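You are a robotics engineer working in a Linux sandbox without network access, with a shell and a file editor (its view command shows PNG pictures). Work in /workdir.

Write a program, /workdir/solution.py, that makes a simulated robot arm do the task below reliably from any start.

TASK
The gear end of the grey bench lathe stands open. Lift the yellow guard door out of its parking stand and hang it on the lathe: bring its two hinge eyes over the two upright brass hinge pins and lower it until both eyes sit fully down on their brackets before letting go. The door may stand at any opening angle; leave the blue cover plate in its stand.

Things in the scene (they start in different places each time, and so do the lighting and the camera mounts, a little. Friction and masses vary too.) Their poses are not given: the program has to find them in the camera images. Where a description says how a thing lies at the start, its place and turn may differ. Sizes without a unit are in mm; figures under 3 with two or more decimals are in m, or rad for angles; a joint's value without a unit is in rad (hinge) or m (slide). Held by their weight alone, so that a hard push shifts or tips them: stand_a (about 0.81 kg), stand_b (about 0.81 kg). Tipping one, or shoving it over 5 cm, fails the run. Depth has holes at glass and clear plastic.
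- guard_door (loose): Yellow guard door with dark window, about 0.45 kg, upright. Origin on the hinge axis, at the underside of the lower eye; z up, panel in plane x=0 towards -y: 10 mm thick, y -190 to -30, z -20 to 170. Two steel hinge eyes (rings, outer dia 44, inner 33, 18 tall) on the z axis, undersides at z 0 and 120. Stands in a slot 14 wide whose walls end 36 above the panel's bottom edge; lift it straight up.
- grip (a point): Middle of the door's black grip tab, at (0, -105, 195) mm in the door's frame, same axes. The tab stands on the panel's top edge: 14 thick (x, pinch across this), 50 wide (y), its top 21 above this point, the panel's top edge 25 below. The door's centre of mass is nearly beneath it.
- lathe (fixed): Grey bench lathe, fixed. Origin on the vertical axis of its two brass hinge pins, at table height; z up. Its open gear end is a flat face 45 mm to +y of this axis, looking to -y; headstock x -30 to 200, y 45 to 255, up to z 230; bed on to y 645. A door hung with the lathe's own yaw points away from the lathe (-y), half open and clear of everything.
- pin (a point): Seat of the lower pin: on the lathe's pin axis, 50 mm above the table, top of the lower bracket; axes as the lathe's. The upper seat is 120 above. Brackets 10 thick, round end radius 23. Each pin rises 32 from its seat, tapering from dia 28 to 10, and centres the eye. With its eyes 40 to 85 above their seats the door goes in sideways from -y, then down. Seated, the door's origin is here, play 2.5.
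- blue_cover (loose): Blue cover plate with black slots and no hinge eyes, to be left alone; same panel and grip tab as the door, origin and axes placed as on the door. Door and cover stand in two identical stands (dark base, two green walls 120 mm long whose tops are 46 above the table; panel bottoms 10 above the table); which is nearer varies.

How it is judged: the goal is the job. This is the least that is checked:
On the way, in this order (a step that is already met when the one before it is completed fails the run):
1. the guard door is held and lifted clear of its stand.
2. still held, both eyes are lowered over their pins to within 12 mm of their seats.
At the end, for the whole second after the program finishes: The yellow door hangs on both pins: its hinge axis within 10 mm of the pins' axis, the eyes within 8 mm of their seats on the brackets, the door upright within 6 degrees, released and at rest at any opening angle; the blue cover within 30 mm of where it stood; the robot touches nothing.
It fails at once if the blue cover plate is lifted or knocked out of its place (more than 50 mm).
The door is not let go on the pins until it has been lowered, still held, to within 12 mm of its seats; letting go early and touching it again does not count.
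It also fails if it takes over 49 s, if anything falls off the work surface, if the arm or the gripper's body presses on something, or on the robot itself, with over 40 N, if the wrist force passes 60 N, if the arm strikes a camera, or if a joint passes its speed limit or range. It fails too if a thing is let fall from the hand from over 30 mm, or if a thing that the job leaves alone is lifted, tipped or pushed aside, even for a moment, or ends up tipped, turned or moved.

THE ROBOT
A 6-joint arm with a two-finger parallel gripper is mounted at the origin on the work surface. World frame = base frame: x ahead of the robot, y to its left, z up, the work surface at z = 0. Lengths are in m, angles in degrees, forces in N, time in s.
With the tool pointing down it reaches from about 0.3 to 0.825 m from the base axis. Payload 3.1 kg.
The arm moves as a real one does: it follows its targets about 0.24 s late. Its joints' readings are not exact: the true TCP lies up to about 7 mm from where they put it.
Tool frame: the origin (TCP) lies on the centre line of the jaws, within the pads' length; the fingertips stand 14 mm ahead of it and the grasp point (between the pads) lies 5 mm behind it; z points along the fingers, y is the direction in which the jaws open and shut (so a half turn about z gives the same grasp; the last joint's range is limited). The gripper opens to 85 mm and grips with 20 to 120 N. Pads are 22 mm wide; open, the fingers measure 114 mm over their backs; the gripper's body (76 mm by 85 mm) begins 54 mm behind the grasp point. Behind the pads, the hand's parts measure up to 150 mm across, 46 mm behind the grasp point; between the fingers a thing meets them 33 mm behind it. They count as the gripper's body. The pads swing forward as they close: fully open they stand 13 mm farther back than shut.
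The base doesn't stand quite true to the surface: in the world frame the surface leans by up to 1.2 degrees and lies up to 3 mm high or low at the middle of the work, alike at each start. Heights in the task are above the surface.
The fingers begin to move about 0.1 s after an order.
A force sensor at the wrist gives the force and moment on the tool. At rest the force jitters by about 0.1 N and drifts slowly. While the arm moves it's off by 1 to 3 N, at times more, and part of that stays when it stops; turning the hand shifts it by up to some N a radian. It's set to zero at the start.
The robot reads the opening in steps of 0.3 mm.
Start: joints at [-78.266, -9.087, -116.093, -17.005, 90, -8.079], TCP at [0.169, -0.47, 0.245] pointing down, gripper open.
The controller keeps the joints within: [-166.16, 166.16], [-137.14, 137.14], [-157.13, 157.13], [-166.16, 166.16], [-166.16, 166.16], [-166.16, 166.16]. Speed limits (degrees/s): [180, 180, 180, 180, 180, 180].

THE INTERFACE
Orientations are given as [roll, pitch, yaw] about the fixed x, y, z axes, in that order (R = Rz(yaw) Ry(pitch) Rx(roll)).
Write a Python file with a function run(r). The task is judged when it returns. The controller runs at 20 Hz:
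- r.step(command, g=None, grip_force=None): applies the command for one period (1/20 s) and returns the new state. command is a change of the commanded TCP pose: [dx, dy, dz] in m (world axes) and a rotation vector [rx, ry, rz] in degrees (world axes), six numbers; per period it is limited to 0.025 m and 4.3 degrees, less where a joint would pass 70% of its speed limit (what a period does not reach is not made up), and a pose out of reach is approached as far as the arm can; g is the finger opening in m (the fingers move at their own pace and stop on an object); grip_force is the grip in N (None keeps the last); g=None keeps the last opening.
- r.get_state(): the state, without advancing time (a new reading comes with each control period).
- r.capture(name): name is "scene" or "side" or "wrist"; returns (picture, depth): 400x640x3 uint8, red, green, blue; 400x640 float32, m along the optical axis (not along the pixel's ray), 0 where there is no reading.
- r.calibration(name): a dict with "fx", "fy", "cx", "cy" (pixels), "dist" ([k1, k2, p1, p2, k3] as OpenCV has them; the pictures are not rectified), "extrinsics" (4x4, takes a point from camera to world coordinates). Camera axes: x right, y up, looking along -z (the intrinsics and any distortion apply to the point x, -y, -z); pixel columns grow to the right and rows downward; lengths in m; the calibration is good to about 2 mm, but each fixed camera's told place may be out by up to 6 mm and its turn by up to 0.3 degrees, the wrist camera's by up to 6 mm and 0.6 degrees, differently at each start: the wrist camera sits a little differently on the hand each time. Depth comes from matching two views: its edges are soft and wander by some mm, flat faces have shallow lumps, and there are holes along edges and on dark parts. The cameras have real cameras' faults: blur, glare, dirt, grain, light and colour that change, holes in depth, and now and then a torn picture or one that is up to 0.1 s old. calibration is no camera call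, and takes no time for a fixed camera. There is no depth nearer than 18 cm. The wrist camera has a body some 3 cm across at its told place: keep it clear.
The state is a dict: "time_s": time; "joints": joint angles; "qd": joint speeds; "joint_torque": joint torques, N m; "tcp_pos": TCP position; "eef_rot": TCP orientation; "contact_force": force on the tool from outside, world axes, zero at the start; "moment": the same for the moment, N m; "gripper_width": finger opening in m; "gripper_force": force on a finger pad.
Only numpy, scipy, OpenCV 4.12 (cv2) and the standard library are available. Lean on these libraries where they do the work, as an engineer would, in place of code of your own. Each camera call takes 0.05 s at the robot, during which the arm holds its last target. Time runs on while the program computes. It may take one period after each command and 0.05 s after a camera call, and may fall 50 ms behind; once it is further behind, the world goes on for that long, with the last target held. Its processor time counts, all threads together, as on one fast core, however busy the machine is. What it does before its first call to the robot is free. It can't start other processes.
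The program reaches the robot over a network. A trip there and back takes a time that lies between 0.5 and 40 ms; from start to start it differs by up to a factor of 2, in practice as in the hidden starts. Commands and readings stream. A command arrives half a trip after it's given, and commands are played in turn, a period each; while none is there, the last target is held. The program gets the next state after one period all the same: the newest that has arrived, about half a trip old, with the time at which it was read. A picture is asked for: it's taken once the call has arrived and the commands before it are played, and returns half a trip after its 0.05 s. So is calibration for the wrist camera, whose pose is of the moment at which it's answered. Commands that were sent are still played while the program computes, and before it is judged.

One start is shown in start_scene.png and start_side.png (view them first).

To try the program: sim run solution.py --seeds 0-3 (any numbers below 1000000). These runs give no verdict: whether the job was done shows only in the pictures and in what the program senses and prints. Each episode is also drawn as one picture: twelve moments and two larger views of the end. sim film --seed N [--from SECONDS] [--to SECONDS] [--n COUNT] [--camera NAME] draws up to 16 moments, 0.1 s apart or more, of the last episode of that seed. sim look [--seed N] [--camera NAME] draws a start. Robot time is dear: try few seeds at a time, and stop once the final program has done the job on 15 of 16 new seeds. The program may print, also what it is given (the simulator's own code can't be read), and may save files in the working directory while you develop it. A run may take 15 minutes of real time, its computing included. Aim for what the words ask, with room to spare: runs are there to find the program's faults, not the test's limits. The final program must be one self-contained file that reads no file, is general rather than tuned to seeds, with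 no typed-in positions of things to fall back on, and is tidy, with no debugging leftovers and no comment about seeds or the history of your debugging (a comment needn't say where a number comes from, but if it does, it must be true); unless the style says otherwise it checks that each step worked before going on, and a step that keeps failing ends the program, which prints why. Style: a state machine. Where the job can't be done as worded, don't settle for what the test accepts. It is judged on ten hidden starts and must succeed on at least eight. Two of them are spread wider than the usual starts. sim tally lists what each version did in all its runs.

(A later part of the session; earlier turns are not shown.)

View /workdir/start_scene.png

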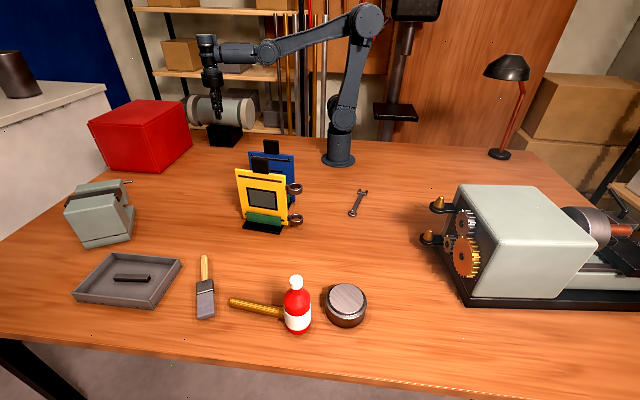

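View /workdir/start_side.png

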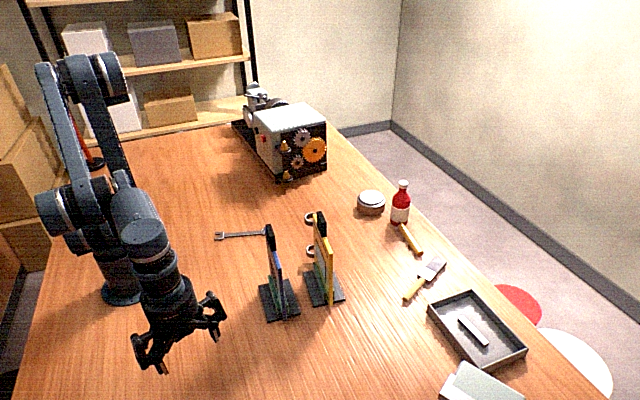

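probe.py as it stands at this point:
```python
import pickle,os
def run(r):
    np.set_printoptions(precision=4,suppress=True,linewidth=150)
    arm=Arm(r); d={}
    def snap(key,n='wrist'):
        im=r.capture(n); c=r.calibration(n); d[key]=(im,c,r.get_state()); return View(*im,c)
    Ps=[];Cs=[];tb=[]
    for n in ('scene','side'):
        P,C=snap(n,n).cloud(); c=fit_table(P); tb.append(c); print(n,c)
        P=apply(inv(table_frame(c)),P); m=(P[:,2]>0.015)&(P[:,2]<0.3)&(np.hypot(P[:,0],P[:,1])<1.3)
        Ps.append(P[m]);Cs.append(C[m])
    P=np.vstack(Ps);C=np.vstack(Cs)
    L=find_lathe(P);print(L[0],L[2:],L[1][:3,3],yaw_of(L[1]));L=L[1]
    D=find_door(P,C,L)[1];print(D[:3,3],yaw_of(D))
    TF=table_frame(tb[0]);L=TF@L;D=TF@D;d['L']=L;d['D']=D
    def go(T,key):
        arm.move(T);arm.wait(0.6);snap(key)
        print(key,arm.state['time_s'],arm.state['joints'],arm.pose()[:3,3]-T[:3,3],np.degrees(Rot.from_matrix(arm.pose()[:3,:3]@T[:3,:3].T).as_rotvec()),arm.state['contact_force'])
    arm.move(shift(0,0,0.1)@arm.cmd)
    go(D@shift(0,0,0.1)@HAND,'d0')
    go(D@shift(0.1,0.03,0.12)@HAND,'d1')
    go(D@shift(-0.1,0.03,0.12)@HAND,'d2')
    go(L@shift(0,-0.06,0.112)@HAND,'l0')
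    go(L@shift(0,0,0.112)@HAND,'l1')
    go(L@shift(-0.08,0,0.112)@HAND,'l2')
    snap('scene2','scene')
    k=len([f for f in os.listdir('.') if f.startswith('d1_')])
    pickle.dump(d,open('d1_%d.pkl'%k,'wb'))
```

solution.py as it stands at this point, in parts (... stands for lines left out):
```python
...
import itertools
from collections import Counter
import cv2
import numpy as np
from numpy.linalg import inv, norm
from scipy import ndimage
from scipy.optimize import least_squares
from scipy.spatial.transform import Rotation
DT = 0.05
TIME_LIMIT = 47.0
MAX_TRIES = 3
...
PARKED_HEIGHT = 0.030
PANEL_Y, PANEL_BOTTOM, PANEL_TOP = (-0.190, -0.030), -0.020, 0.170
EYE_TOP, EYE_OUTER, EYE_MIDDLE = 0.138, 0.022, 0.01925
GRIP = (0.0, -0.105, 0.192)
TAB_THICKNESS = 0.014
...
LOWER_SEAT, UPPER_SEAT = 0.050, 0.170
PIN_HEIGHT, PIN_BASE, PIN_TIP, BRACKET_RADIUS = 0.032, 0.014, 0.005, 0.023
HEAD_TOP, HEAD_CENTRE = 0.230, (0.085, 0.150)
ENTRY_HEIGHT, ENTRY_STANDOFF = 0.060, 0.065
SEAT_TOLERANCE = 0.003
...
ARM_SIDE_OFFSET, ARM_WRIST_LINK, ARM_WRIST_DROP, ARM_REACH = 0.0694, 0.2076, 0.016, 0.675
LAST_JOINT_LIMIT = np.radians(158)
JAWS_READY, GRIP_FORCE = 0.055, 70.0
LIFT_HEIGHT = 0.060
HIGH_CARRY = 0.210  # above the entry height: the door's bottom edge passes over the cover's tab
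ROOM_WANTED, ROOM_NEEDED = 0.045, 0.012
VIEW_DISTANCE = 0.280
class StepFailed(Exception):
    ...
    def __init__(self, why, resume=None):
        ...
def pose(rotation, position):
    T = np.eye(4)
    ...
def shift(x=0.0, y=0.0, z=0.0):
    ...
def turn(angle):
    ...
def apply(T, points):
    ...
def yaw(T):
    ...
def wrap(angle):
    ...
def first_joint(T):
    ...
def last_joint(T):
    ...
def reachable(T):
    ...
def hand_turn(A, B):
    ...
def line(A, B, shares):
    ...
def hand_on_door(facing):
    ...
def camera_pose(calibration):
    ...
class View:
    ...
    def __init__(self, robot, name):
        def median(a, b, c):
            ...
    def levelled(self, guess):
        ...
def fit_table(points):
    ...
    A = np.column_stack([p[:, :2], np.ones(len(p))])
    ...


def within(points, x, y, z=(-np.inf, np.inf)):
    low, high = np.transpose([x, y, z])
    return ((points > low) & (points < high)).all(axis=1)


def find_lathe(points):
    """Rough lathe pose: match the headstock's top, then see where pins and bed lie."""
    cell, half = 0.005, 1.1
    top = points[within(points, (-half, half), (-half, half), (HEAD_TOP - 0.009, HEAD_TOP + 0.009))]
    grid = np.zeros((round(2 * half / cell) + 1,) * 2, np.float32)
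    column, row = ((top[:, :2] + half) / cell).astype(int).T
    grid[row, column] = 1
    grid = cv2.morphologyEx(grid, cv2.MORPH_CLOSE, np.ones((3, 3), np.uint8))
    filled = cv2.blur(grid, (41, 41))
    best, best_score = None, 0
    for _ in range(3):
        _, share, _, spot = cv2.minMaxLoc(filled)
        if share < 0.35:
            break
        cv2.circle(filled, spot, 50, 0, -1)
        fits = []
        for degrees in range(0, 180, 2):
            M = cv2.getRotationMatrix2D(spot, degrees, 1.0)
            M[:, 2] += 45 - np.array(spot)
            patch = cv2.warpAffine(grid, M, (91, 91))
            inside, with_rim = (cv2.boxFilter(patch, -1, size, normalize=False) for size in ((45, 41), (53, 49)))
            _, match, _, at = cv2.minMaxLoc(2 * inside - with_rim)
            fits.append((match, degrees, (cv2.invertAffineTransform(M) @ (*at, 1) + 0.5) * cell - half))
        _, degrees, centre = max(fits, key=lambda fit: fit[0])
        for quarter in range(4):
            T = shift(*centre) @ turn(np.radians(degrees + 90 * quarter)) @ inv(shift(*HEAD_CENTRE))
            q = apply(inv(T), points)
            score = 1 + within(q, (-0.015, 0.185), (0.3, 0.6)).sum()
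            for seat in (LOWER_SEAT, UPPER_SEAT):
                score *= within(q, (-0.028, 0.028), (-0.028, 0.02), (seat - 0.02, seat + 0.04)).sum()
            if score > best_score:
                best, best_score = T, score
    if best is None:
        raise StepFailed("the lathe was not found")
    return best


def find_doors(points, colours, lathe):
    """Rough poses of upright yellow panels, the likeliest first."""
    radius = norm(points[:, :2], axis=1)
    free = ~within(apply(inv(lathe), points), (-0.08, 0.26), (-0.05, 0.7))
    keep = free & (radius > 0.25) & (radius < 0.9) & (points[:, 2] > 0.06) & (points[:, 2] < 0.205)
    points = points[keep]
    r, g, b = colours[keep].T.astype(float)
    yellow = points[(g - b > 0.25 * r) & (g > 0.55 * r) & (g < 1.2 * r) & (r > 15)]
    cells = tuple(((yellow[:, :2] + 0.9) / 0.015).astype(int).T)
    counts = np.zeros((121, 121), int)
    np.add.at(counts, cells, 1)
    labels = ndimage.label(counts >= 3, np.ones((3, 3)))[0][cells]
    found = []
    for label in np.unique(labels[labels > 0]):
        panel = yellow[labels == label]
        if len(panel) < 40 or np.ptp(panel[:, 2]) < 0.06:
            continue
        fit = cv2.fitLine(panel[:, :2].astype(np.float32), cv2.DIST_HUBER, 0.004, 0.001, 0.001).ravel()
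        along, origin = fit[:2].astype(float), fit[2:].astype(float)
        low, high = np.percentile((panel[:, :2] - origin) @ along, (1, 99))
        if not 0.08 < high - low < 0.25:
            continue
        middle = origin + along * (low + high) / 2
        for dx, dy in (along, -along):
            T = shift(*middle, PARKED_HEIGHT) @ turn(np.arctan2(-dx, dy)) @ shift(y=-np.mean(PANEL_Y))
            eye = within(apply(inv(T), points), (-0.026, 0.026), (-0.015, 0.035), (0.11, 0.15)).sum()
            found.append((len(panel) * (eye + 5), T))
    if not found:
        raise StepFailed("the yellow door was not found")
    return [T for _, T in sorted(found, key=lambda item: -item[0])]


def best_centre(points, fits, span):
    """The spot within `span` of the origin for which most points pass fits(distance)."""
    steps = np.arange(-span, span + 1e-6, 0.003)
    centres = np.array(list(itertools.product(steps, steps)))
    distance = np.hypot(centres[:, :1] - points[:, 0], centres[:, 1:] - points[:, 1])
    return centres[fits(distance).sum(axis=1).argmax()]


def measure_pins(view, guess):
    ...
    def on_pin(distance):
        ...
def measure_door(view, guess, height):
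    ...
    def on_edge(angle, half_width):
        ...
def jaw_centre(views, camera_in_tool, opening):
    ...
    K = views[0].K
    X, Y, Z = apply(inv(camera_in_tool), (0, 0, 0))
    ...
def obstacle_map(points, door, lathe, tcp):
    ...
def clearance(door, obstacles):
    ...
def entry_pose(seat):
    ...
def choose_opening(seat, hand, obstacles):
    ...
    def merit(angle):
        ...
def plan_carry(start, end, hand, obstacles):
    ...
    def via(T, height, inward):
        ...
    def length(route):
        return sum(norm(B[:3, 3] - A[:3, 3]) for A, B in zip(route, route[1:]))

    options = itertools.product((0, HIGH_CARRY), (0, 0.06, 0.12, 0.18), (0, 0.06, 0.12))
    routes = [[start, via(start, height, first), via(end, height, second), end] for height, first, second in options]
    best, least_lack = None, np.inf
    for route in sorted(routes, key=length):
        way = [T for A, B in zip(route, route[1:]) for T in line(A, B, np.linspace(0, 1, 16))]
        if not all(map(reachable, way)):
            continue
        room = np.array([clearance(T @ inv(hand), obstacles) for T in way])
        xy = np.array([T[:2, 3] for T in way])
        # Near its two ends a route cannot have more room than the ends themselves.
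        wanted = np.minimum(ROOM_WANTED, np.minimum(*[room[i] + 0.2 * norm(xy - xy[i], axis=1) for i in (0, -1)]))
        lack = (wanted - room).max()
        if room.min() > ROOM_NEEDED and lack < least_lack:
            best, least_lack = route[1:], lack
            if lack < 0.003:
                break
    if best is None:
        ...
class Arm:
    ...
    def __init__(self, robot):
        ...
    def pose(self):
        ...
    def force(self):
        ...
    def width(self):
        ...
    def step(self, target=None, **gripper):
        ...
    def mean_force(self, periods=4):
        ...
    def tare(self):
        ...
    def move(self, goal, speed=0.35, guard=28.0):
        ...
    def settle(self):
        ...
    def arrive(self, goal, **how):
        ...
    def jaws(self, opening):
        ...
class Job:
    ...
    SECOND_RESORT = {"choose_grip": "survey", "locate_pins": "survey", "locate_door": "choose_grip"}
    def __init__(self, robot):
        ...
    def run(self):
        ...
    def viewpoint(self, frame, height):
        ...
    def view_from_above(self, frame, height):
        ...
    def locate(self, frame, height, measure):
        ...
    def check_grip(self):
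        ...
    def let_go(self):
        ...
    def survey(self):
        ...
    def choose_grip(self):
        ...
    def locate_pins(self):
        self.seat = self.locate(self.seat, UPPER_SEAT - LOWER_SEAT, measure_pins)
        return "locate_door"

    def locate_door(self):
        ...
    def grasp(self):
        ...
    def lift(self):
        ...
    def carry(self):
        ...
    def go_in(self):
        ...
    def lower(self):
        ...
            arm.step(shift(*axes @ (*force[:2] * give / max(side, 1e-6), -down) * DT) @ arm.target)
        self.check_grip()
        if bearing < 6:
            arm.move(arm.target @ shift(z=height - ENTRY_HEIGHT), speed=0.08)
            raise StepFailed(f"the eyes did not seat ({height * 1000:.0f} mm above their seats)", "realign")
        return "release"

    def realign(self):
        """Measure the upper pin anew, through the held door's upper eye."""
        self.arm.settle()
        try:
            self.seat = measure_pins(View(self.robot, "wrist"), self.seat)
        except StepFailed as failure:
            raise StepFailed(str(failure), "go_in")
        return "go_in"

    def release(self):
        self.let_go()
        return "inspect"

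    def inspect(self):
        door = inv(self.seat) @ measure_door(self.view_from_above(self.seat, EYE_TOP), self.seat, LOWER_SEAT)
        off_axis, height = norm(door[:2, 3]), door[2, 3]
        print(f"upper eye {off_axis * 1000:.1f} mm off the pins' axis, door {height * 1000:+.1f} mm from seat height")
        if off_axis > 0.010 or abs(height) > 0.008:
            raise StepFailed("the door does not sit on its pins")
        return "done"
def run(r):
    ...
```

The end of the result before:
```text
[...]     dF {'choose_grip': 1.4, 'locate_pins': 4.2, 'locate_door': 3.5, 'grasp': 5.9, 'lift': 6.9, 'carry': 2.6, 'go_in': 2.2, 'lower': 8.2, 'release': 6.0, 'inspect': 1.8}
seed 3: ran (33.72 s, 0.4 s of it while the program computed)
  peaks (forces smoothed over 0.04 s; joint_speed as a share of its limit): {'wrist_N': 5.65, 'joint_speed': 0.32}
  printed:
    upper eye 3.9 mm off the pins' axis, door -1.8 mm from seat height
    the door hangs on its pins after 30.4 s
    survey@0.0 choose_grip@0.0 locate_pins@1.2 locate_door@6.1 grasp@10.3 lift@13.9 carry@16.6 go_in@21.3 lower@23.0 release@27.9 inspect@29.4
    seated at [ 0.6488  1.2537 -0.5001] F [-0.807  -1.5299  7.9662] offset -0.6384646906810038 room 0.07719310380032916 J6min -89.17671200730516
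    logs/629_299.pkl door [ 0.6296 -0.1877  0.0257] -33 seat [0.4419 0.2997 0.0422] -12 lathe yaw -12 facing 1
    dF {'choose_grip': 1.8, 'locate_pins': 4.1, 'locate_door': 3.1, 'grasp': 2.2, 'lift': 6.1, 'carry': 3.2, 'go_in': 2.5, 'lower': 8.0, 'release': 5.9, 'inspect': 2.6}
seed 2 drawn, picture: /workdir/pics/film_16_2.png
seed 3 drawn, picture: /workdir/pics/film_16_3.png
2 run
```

```bash
cd /workdir; python3 - <<'E'
s=open('solution.py').read()
i=s.index('    def realign');j=s.index('    def release')
s=s[:i]+'''    def realign(self):
        """Move the door aside, between the two pins' heights, and measure the upper pin anew."""
        aside = self.seat @ shift(-0.055, -0.015, ENTRY_HEIGHT)
        try:
            if clearance(aside, self.obstacles) < ROOM_NEEDED:
                raise StepFailed("there is no room to move the door aside")
            self.arm.settle()
            self.arm.move(aside @ self.hand, speed=0.08, guard=12.0)
            self.arm.settle()
            self.seat = measure_pins(View(self.robot, "wrist"), self.seat)
        except StepFailed as failure:
            raise StepFailed(str(failure), "go_in")
        return "go_in"

'''+s[j:]
open('solution.py','w').write(s)
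E
cat solution.py wrap.py > t.py; sed 's/^        return "locate_door"$/        self.seat = self.seat @ shift(0.020, 0.0)\n        return "locate_door"/' t.py > t3.py;  sim run t3.py --seeds 12-12
for s in $(seq 200 223); do sim look --seed $s --camera scene; done | sed 's/picture: //' > l.txt; python3 -c "
import cv2,numpy as np
a=[cv2.imread(f.strip())[110:350,130:610] for f in open('l.txt')]
cv2.imwrite('m.png',np.vstack([np.hstack(a[i:i+4]) for i in range(0,24,4)]))"
```

View /workdir/m.png

```text
seed 12: ran (39.66 s, 0.3 s of it while the program computed)
  peaks (forces smoothed over 0.04 s; joint_speed as a share of its limit): {'wrist_N': 11.58, 'joint_speed': 0.28}
  printed:
    lower failed: the eyes did not seat (30 mm above their seats)
    upper eye 3.9 mm off the pins' axis, door -2.6 mm from seat height
    the door hangs on its pins after 36.4 s
    survey@0.0 choose_grip@0.0 locate_pins@1.1 locate_door@6.0 grasp@10.1 lift@13.9 carry@16.7 go_in@19.4 lower@21.0 realign@25.3 go_in@27.4 lower@28.9 release@33.9 inspect@35.4
    seated at [ 0.8913  0.6624 -0.8783] F [-0.7357 -1.765   7.8081] offset 0.058590623132839456 room 0.06451886949810845 J6min -121.83735802941284
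    logs/582_309.pkl door [ 0.5825 -0.2294  0.0298] -4 seat [0.5809 0.3092 0.0436] -6 lathe yaw -6 facing 1
    dF {'choose_grip': 2.2, 'locate_pins': 5.0, 'locate_door': 3.2, 'grasp': 2.7, 'lift': 5.3, 'carry': 4.4, 'go_in': 2.7, 'lower': 15.3, 'realign': 2.0, 'release': 6.5, 'inspect': 1.8}
seed 12 drawn, picture: /workdir/pics/film_17_12.png
1 run
```

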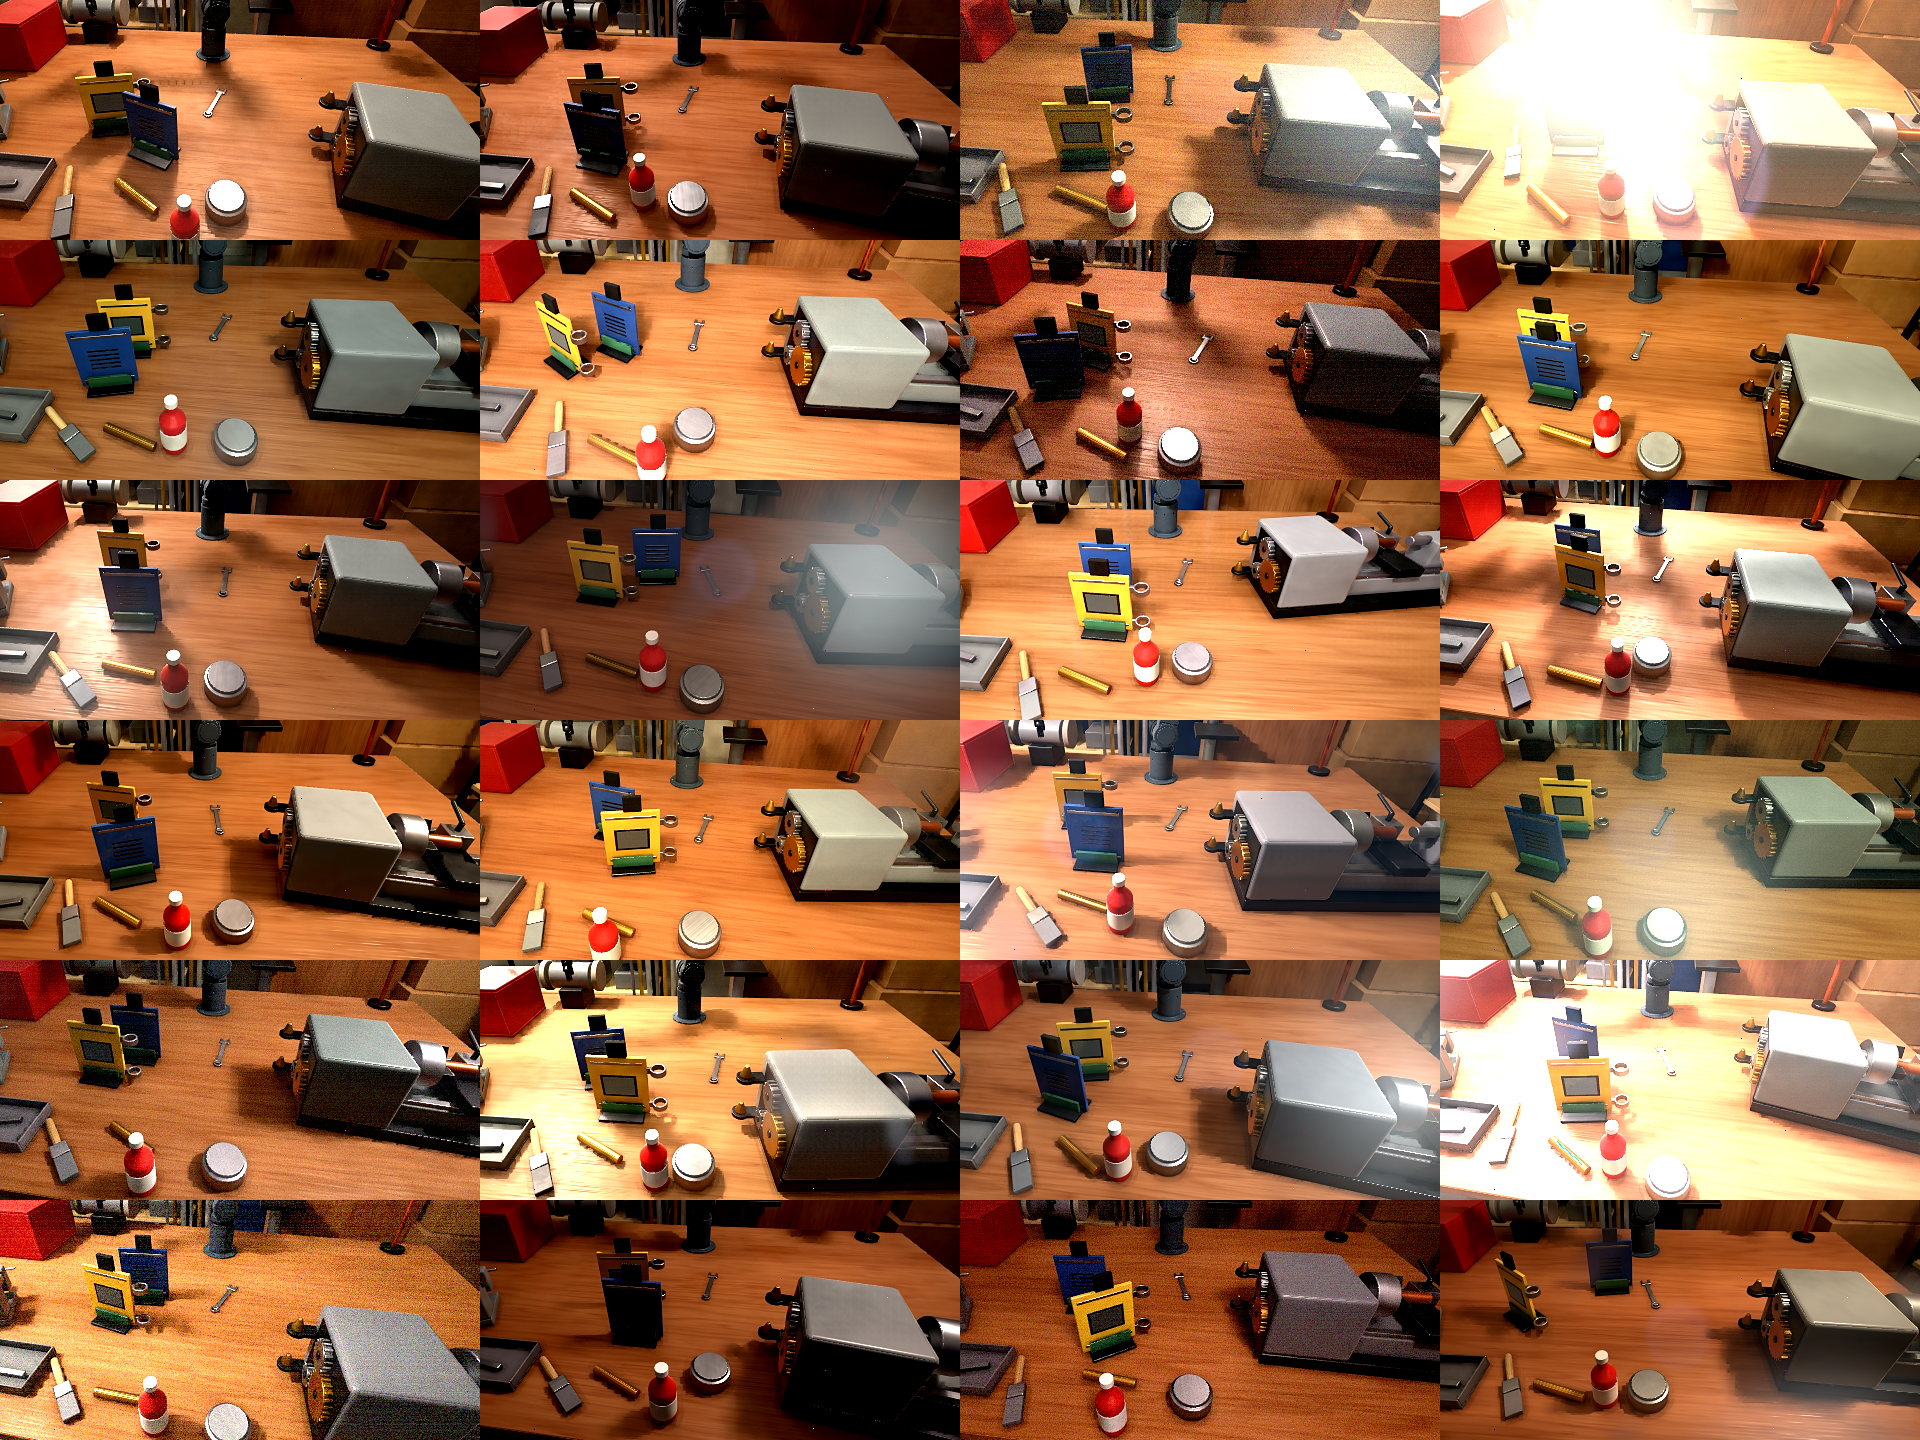

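```bash
cd /workdir; mkdir -p sv; cat > probe.py <<'E'
import pickle,random
def run(r):
    d={n:([r.capture(n) for _ in range(3)],r.calibration(n)) for n in ("scene","side")}
    d['s']=r.get_state()
    f='sv/%d.pkl'%(abs(d['scene'][1]['extrinsics'][0][3])*1e5);print(f)
    pickle.dump(d,open(f,'wb'))
E
for s in 201 203 206 219 221 223; do sim run probe.py --seeds $s-$s | grep sv/; done
cat > sv.py <<'E'
from solution import *
import pickle,glob,time
np.set_printoptions(precision=3,suppress=True,linewidth=170)
class R:
    def __init__(s,caps,cal): s.c=list(caps);s.cal=cal
    def capture(s,n): return s.c.pop(0)
    def calibration(s,n): return s.cal
rows=[]
for f in sorted(glob.glob('sv/*'))+sorted(glob.glob('logs/*')):
    d=pickle.load(open(f,'rb'));truth=None
    if f[0]=='l':
        log,caps,cals,v=d;truth=v['door']
        d={n:([x for t,m,x in caps if m==n][:3],[c for t,m,c,s in cals if m==n][0]) for n in('scene','side')}
    views=[View(R(*d[n]),n) for n in ('scene','side')]
    points = np.vstack([apply(inv(view.table), view.points) for view in views]);colours = np.vstack([view.colours for view in views])
    m = within(points, (-1.1, 1.1), (-1.1, 1.1), (0.015, 0.3));P=points[m]
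    L=find_lathe(P);t=time.time()
    try: Ds=find_doors(P,colours[m],L)
    except StepFailed as e: print(e);Ds=[]
    print(f,'%.2f'%(time.time()-t),L[:2,3],[(D[:2,3],round(np.degrees(yaw(D)))) for D in Ds[:3]],'' if truth is None else ((inv(truth)@Ds[0])[:2,3],round(np.degrees(yaw(inv(truth)@Ds[0])))))
    if truth is None:
        im=np.full((400,500,3),90,np.uint8);px=lambda p:(int((p[1]+.55)*500),int((p[0]-.1)*500))
        k=(P[:,2]>.06)&within(P,(.1,.89),(-.55,.44))
        im[((P[k,0]-.1)*500).astype(int),((P[k,1]+.55)*500).astype(int)]=colours[m][k][:,::-1]
        cv2.circle(im,px(L[:3,3]),11,(0,255,0))
        for D in Ds[:1]: cv2.circle(im,px(D[:3,3]),11,(0,0,255));cv2.circle(im,px(apply(D,(0,-.19,0))),3,(0,0,255))
        rows.append(np.hstack([views[0].picture[:,100:500,::-1],views[1].picture[:,150:450,::-1],im[:,:]]))
cv2.imwrite('m.png',cv2.resize(np.hstack([np.vstack(rows[:3]),np.vstack(rows[3:6])]),None,fx=.85,fy=.85))
E
python3 sv.py
```

View /workdir/m.png

```text
    sv/123370.pkl
    sv/121144.pkl
    sv/120871.pkl
    sv/122844.pkl
    sv/123110.pkl
    sv/122281.pkl
sv/120871.pkl 0.01 [0.447 0.333] [(array([ 0.543, -0.132]), -12), (array([ 0.496, -0.347]), 168)] 
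sv/121144.pkl 0.02 [0.604 0.188] [(array([ 0.501, -0.084]), 4), (array([ 0.515, -0.303]), -176)] 
sv/122281.pkl 0.02 [0.562 0.336] [(array([ 0.593, -0.283]), -36), (array([ 0.463, -0.46 ]), 144), (array([-0.014, -0.456]), -92)] 
sv/122844.pkl 0.02 [0.401 0.318] [(array([ 0.662, -0.046]), 10), (array([ 0.698, -0.263]), -170)] 
sv/123110.pkl 0.01 [0.841 0.486] [(array([ 0.464, -0.116]), 6), (array([ 0.487, -0.334]), -174)] 
sv/123370.pkl 0.02 [0.587 0.258] [(array([ 0.523, -0.14 ]), 7), (array([ 0.551, -0.358]), -173)] 
logs/407_332.pkl 0.02 [0.587 0.339] [(array([ 0.428, -0.25 ]), -48), (array([ 0.264, -0.396]), 132), (array([ 0.616, -0.106]), -5)] (array([0.006, 0.023]), -1)
logs/432_201.pkl 0.02 [0.474 0.2  ] [(array([ 0.445, -0.055]), -15), (array([ 0.389, -0.268]), 165), (array([-0.074, -0.444]), 8)] (array([0.012, 0.   ]), 0)
logs/446_325.pkl 0.02 [0.526 0.334] [(array([ 0.438, -0.143]), 27), (array([ 0.538, -0.339]), -153)] (array([-0.007,  0.004]), 1)
logs/484_279.pkl 0.02 [0.508 0.275] [(array([0.496, 0.053]), 5), (array([ 0.515, -0.166]), -175)] (array([ 0.011, -0.001]), -1)
logs/512_319.pkl 0.03 [0.492 0.313] [(array([ 0.512, -0.036]), 23), (array([ 0.599, -0.238]), -157), (array([ 0.671, -0.592]), -61)] (array([0.002, 0.004]), 0)
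logs/557_306.pkl 0.02 [0.627 0.307] [(array([0.563, 0.02 ]), 1), (array([ 0.566, -0.2  ]), -179)] (array([0.005, 0.005]), 0)
logs/566_244.pkl 0.02 [0.507 0.265] [(array([ 0.581, -0.084]), -9), (array([ 0.548, -0.302]), 171), (array([-0.779,  0.308]), 178)] (array([0.013, 0.007]), -1)
logs/569_213.pkl 0.02 [0.527 0.212] [(array([ 0.559, -0.036]), 23), (array([ 0.645, -0.238]), -157)] (array([-0.007,  0.011]), -1)
logs/582_306.pkl 0.02 [0.587 0.302] [(array([ 0.592, -0.227]), -7), (array([ 0.564, -0.445]), 173)] (array([0.009, 0.003]), -3)
logs/582_309.pkl 0.02 [0.587 0.302] [(array([ 0.592, -0.227]), -7), (array([ 0.564, -0.445]), 173)] (array([0.009, 0.003]), -3)
logs/629_299.pkl 0.02 [0.451 0.298] [(array([ 0.64 , -0.191]), -32), (array([-0.764,  0.307]), -180), (array([ 0.522, -0.376]), 148)] (array([0.01 , 0.003]), 0)
```

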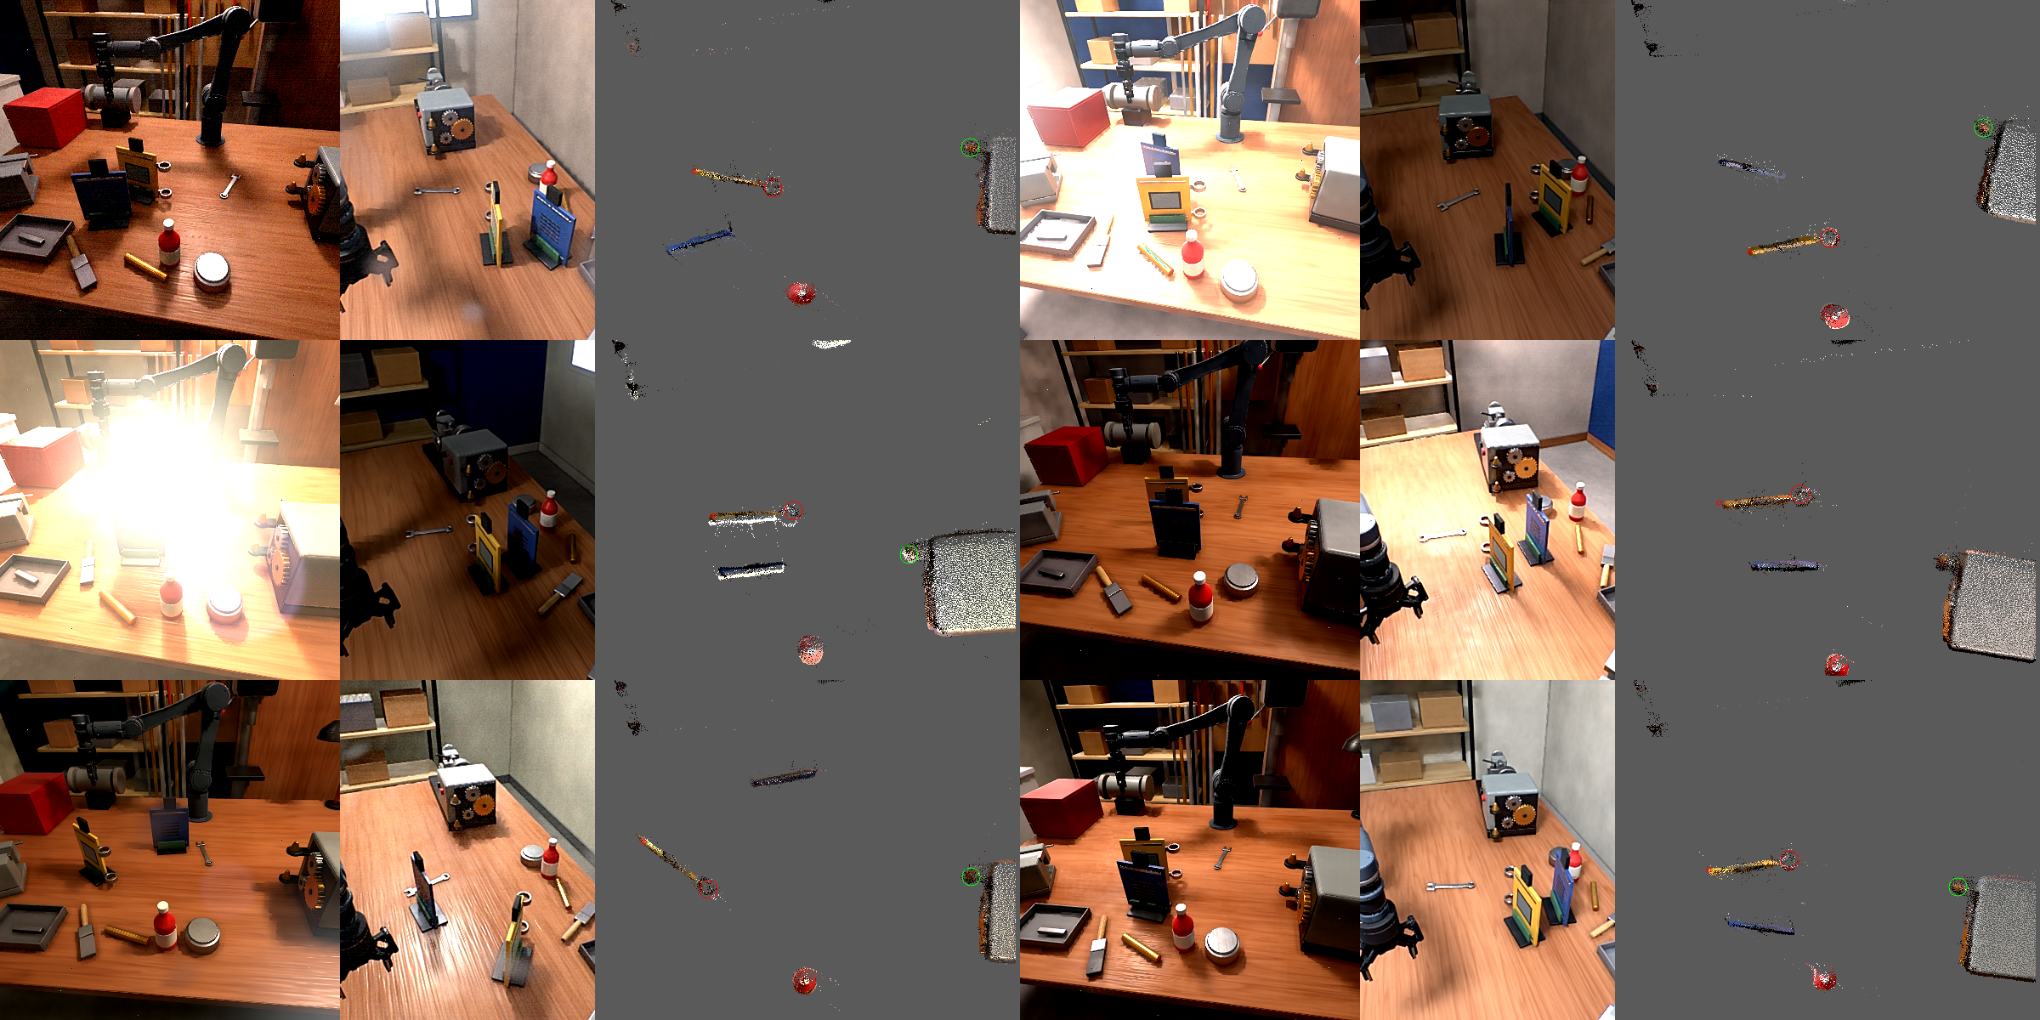

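```bash
cd /workdir; python3 - <<'E'
s=open('solution.py').read()
def between(a,b,new):
    global s
    i=s.index(a);j=s.index(b,i);s=s[:i]+new+s[j:]
between("        _, degrees, centre = max(fits","    if best is None:\n        raise StepFailed(\"the lathe",'''        # The top is nearly square, so the best match for each quarter turn gets a hearing.
        main = max(fits, key=lambda fit: fit[0])
        across = max((fit for fit in fits if abs((fit[1] - main[1]) % 180 - 90) <= 8), key=lambda fit: fit[0])
        for (_, degrees, centre), flip in itertools.product((main, across), (0, 180)):
            T = shift(*centre) @ turn(np.radians(degrees + flip)) @ inv(shift(*HEAD_CENTRE))
            score = lathe_likeness(apply(inv(T), points))
            if score > best_score:
                best, best_score = T, score
''')
s=s.replace('''def find_lathe(points):''','''def lathe_likeness(q):
    """How well points in a supposed lathe frame show the bed and two pins with free space around them."""
    score = 1 + min(within(q, (-0.015, 0.185), (0.3, 0.6)).sum(), 600)
    q = q[within(q, (-0.08, 0.08), (-0.07, 0.015), (0.025, 0.3))]
    pins = [within(q, (-0.035, 0.035), (-0.04, 0.015), (seat - 0.025, seat + 0.042))
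            for seat in (LOWER_SEAT, UPPER_SEAT)]
    stray = (~(pins[0] | pins[1])).sum()
    return score * min(pins[0].sum() + 3, 80) * min(pins[1].sum(), 80) / (stray + 30)


def find_lathe(points):''')
between("def find_doors","def best_centre",'''def panel_lines(points):
    """Middle and direction of each group of points that forms a panel-long line seen from above."""
    cells = tuple(((points[:, :2] + 0.9) / 0.015).astype(int).T)
    counts = np.zeros((121, 121), int)
    np.add.at(counts, cells, 1)
    labels = ndimage.label(counts >= 3, np.ones((3, 3)))[0][cells]
    for label in np.unique(labels[labels > 0]):
        xy = points[labels == label, :2]
        if len(xy) < 40:
            continue
        fit = cv2.fitLine(xy.astype(np.float32), cv2.DIST_HUBER, 0.004, 0.001, 0.001).ravel().astype(float)
        along, origin = fit[:2], fit[2:]
        low, high = np.percentile((xy - origin) @ along, (1, 99))
        if 0.09 < high - low < 0.24:
            yield origin + along * (low + high) / 2, along


def find_doors(points, colours, lathe):
    """Rough door poses, the likeliest first: upright panels, ranked by yellow and by a hinge eye."""
    radius = norm(points[:, :2], axis=1)
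    free = ~within(apply(inv(lathe), points), (-0.08, 0.26), (-0.05, 0.7))
    keep = free & (radius > 0.25) & (radius < 0.9) & (points[:, 0] > 0) & (points[:, 2] > 0.06)
    points = points[keep]
    r, g, b = colours[keep].T.astype(float)
    yellow = (g - b > 0.25 * r) & (g > 0.55 * r) & (g < 1.2 * r) & (r > 15)
    z = points[:, 2] - PARKED_HEIGHT
    top_strip = (z > EYE_TOP + 0.008) & (z < PANEL_TOP + 0.005)
    found = []
    for middle, along in [*panel_lines(points[top_strip]), *panel_lines(points[yellow & (z < PANEL_TOP)])]:
        for dx, dy in (along, -along):
            T = shift(*middle, PARKED_HEIGHT) @ turn(np.arctan2(-dx, dy)) @ shift(y=-np.mean(PANEL_Y))
            q = apply(inv(T), points)
            panel = within(q, (-0.015, 0.015), PANEL_Y, (0, PANEL_TOP + 0.005))
            around = within(q, (-0.06, 0.06), (-0.24, -0.02), (0.09, 0.3))
            eye = within(q, (-0.026, 0.026), (-0.015, 0.035), (0.11, 0.15))
            if panel.sum() > 80 and (panel & around).sum() > 0.4 * around.sum():
                found.append((((panel & yellow).sum() + 30) * (eye.sum() + 5), T))
    doors = []
    for _, T in sorted(found, key=lambda item: -item[0]):
        if all(norm(T[:2, 3] - other[:2, 3]) > 0.03 for other in doors):
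            doors.append(T)
    if not doors:
        raise StepFailed("the door was not found")
    return doors


''')
open('solution.py','w').write(s)
E
python3 sv.py
sed 's/find_doors(P,colours\[m\],L)/find_doors(P,colours[m]*0,L)/' sv.py > sv2.py; echo "no colour"; python3 sv2.py | cut -c1-200
sed 's/            if score > best_score:/            print(round(score),end=" ")\n&/' solution.py > sol_dbg.py; sed 's/from solution/from sol_dbg/' sv.py > sv3.py; python3 sv3.py | cut -c1-70
```

```text
sv/120871.pkl 0.04 [0.447 0.333] [(array([ 0.542, -0.131]), -12), (array([ 0.497, -0.347]), 168), (array([ 0.697, -0.409]), -164)] 
sv/121144.pkl 0.04 [0.604 0.188] [(array([ 0.519, -0.092]), 2), (array([ 0.526, -0.312]), -178), (array([ 0.658, -0.292]), -175)] 
sv/122281.pkl 0.05 [0.562 0.336] [(array([ 0.59, -0.29]), -37), (array([ 0.457, -0.465]), 143), (array([0.312, 0.005]), 11)] 
sv/122844.pkl 0.05 [0.401 0.318] [(array([ 0.661, -0.046]), 10), (array([ 0.699, -0.262]), -170), (array([ 0.526, -0.121]), -15)] 
sv/123110.pkl 0.04 [0.622 0.22 ] [(array([ 0.471, -0.104]), 6), (array([ 0.496, -0.323]), -174), (array([ 0.638, -0.04 ]), -1)] 
sv/123370.pkl 0.03 [0.587 0.258] [(array([ 0.527, -0.143]), 8), (array([ 0.558, -0.361]), -172), (array([ 0.702, -0.097]), -9)] 
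logs/407_332.pkl 0.04 [0.587 0.339] [(array([ 0.42 , -0.255]), -48), (array([ 0.257, -0.403]), 132), (array([ 0.614, -0.105]), -4)] (array([0.004, 0.013]), 0)
logs/432_201.pkl 0.04 [0.474 0.2  ] [(array([ 0.445, -0.055]), -15), (array([ 0.383, -0.266]), 163), (array([ 0.656, -0.097]), -11)] (array([0.012, 0.   ]), 0)
logs/446_325.pkl 0.03 [0.526 0.334] [(array([ 0.448, -0.142]), 25), (array([ 0.542, -0.341]), -155), (array([ 0.665, -0.066]), -13)] (array([0.002, 0.001]), -1)
logs/484_279.pkl 0.03 [0.508 0.275] [(array([0.496, 0.053]), 5), (array([ 0.516, -0.166]), -175), (array([ 0.662, -0.166]), -22)] (array([ 0.011, -0.001]), 0)
logs/512_319.pkl 0.04 [0.492 0.313] [(array([ 0.518, -0.04 ]), 21), (array([ 0.598, -0.245]), -159), (array([ 0.671, -0.592]), -61)] (array([ 0.005, -0.002]), -2)
logs/557_306.pkl 0.03 [0.627 0.307] [(array([0.564, 0.019]), 0), (array([ 0.565, -0.2  ]), -180), (array([ 0.429, -0.019]), -4)] (array([0.006, 0.004]), 0)
logs/566_244.pkl 0.03 [0.507 0.265] [(array([ 0.58 , -0.086]), -8), (array([ 0.548, -0.303]), 172), (array([ 0.67 , -0.311]), -18)] (array([0.012, 0.005]), -1)
logs/569_213.pkl 0.03 [0.527 0.212] [(array([ 0.57 , -0.045]), 23), (array([ 0.657, -0.247]), -157), (array([ 0.484, -0.16 ]), -2)] (array([-0.001, -0.001]), 0)
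logs/582_306.pkl 0.03 [0.587 0.302] [(array([ 0.588, -0.233]), -5), (array([ 0.568, -0.452]), 175), (array([ 0.505, -0.108]), -19)] (array([ 0.006, -0.003]), -2)
logs/582_309.pkl 0.03 [0.587 0.302] [(array([ 0.588, -0.233]), -5), (array([ 0.568, -0.452]), 175), (array([ 0.505, -0.108]), -19)] (array([ 0.006, -0.003]), -2)
logs/629_299.pkl 0.02 [0.451 0.298] [(array([ 0.641, -0.193]), -34), (array([ 0.517, -0.376]), 146), (array([ 0.468, -0.093]), -6)] (array([0.013, 0.001]), -2)
no colour
sv/120871.pkl 0.03 [0.447 0.333] [(array([ 0.542, -0.131]), -12), (array([ 0.497, -0.347]), 168), (array([ 0.697, -0.409]), -164)] 
sv/121144.pkl 0.04 [0.604 0.188] [(array([ 0.519, -0.092]), 2), (array([ 0.526, -0.312]), -178), (array([ 0.658, -0.292]), -175)] 
sv/122281.pkl 0.03 [0.562 0.336] [(array([ 0.59, -0.29]), -37), (array([0.312, 0.005]), 11), (array([ 0.354, -0.211]), -169)] 
sv/122844.pkl 0.02 [0.401 0.318] [(array([ 0.659, -0.045]), 11), (array([ 0.526, -0.121]), -15), (array([ 0.471, -0.334]), 165)] 
sv/123110.pkl 0.04 [0.622 0.22 ] [(array([ 0.471, -0.104]), 6), (array([ 0.638, -0.04 ]), -1), (array([ 0.496, -0.323]), -174)] 
sv/123370.pkl 0.04 [0.587 0.258] [(array([ 0.527, -0.143]), 8), (array([ 0.558, -0.361]), -172), (array([ 0.702, -0.097]), -9)] 
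logs/407_332.pkl 0.02 [0.587 0.339] [(array([ 0.42 , -0.255]), -48), (array([ 0.257, -0.403]), 132), (array([ 0.614, -0.105]), -4)] (array([0.004, 0.013]), 0)
logs/432_201.pkl 0.04 [0.474 0.2  ] [(array([ 0.447, -0.055]), -17), (array([ 0.656, -0.097]), -11), (array([ 0.383, -0.266]), 163)] (array([0.014, 0.001]), -2)
logs/446_325.pkl 0.02 [0.526 0.334] [(array([ 0.448, -0.142]), 25), (array([ 0.542, -0.341]), -155), (array([ 0.665, -0.066]), -13)] (array([0.002, 0.001]), -1)
logs/484_279.pkl 0.02 [0.508 0.275] [(array([0.495, 0.053]), 6), (array([ 0.517, -0.166]), -174), (array([ 0.662, -0.166]), -22)] (array([ 0.01 , -0.001]), 0)
logs/512_319.pkl 0.03 [0.492 0.313] [(array([ 0.518, -0.04 ]), 21), (array([ 0.467, -0.329]), -163), (array([ 0.401, -0.119]), 17)] (array([ 0.005, -0.002]), -2)
logs/557_306.pkl 0.04 [0.627 0.307] [(array([0.564, 0.019]), 0), (array([ 0.429, -0.019]), -4), (array([ 0.413, -0.238]), 176)] (array([0.006, 0.004]), 0)
logs/566_244.pkl 0.02 [0.507 0.265] [(array([ 0.58 , -0.086]), -8), (array([ 0.67 , -0.311]), -18), (array([ 0.548, -0.303]), 172)] (array([0.012, 0.005]), -1)
logs/569_213.pkl 0.02 [0.527 0.212] [(array([ 0.57 , -0.045]), 23), (array([ 0.484, -0.16 ]), -2), (array([ 0.476, -0.38 ]), 178)] (array([-0.001, -0.001]), 0)
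logs/582_306.pkl 0.03 [0.587 0.302] [(array([ 0.588, -0.233]), -5), (array([ 0.505, -0.108]), -19), (array([ 0.436, -0.316]), 161)] (array([ 0.006, -0.003]), -2)
logs/582_309.pkl 0.03 [0.587 0.302] [(array([ 0.588, -0.233]), -5), (array([ 0.505, -0.108]), -19), (array([ 0.436, -0.316]), 161)] (array([ 0.006, -0.003]), -2)
logs/629_299.pkl 0.03 [0.451 0.298] [(array([ 0.641, -0.193]), -34), (array([ 0.468, -0.093]), -6), (array([ 0.446, -0.312]), 174)] (array([0.013, 0.001]), -2)
822 101221 0 0 sv/120871.pkl 0.03 [0.447 0.333] [(array([ 0.542, -0.13
109897 1989 0 6 sv/121144.pkl 0.06 [0.604 0.188] [(array([ 0.519, -0.0
1144 109897 0 2 sv/122281.pkl 0.05 [0.562 0.336] [(array([ 0.59, -0.29
627 113129 0 0 0 0 277 3286 sv/122844.pkl 0.05 [0.401 0.318] [(array([
1324 98626 0 0 6414 464 0 0 sv/123110.pkl 0.04 [0.622 0.22 ] [(array([
835 116558 0 0 sv/123370.pkl 0.05 [0.587 0.258] [(array([ 0.527, -0.14
167 113129 0 1 logs/407_332.pkl 0.03 [0.587 0.339] [(array([ 0.42 , -0
116558 1670 0 4 logs/432_201.pkl 0.04 [0.474 0.2  ] [(array([ 0.445, -
810 101221 0 0 0 528 0 0 logs/446_325.pkl 0.05 [0.526 0.334] [(array([
83617 2507 0 5 logs/484_279.pkl 0.03 [0.508 0.275] [(array([0.496, 0.0
113129 1541 0 0 0 59 1 0 logs/512_319.pkl 0.05 [0.492 0.313] [(array([
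116558 0 0 0 logs/557_306.pkl 0.04 [0.627 0.307] [(array([0.564, 0.019
958 106844 0 0 0 1372 0 0 logs/566_244.pkl 0.04 [0.507 0.265] [(array(
1865 101221 0 2 26 55 0 6392 logs/569_213.pkl 0.04 [0.527 0.212] [(arr
726 106844 0 8 0 0 0 79 logs/582_306.pkl 0.05 [0.587 0.302] [(array([ 
726 106844 0 8 0 0 0 79 logs/582_309.pkl 0.05 [0.587 0.302] [(array([ 
690 109897 0 0 logs/629_299.pkl 0.04 [0.451 0.298] [(array([ 0.641, -0
```

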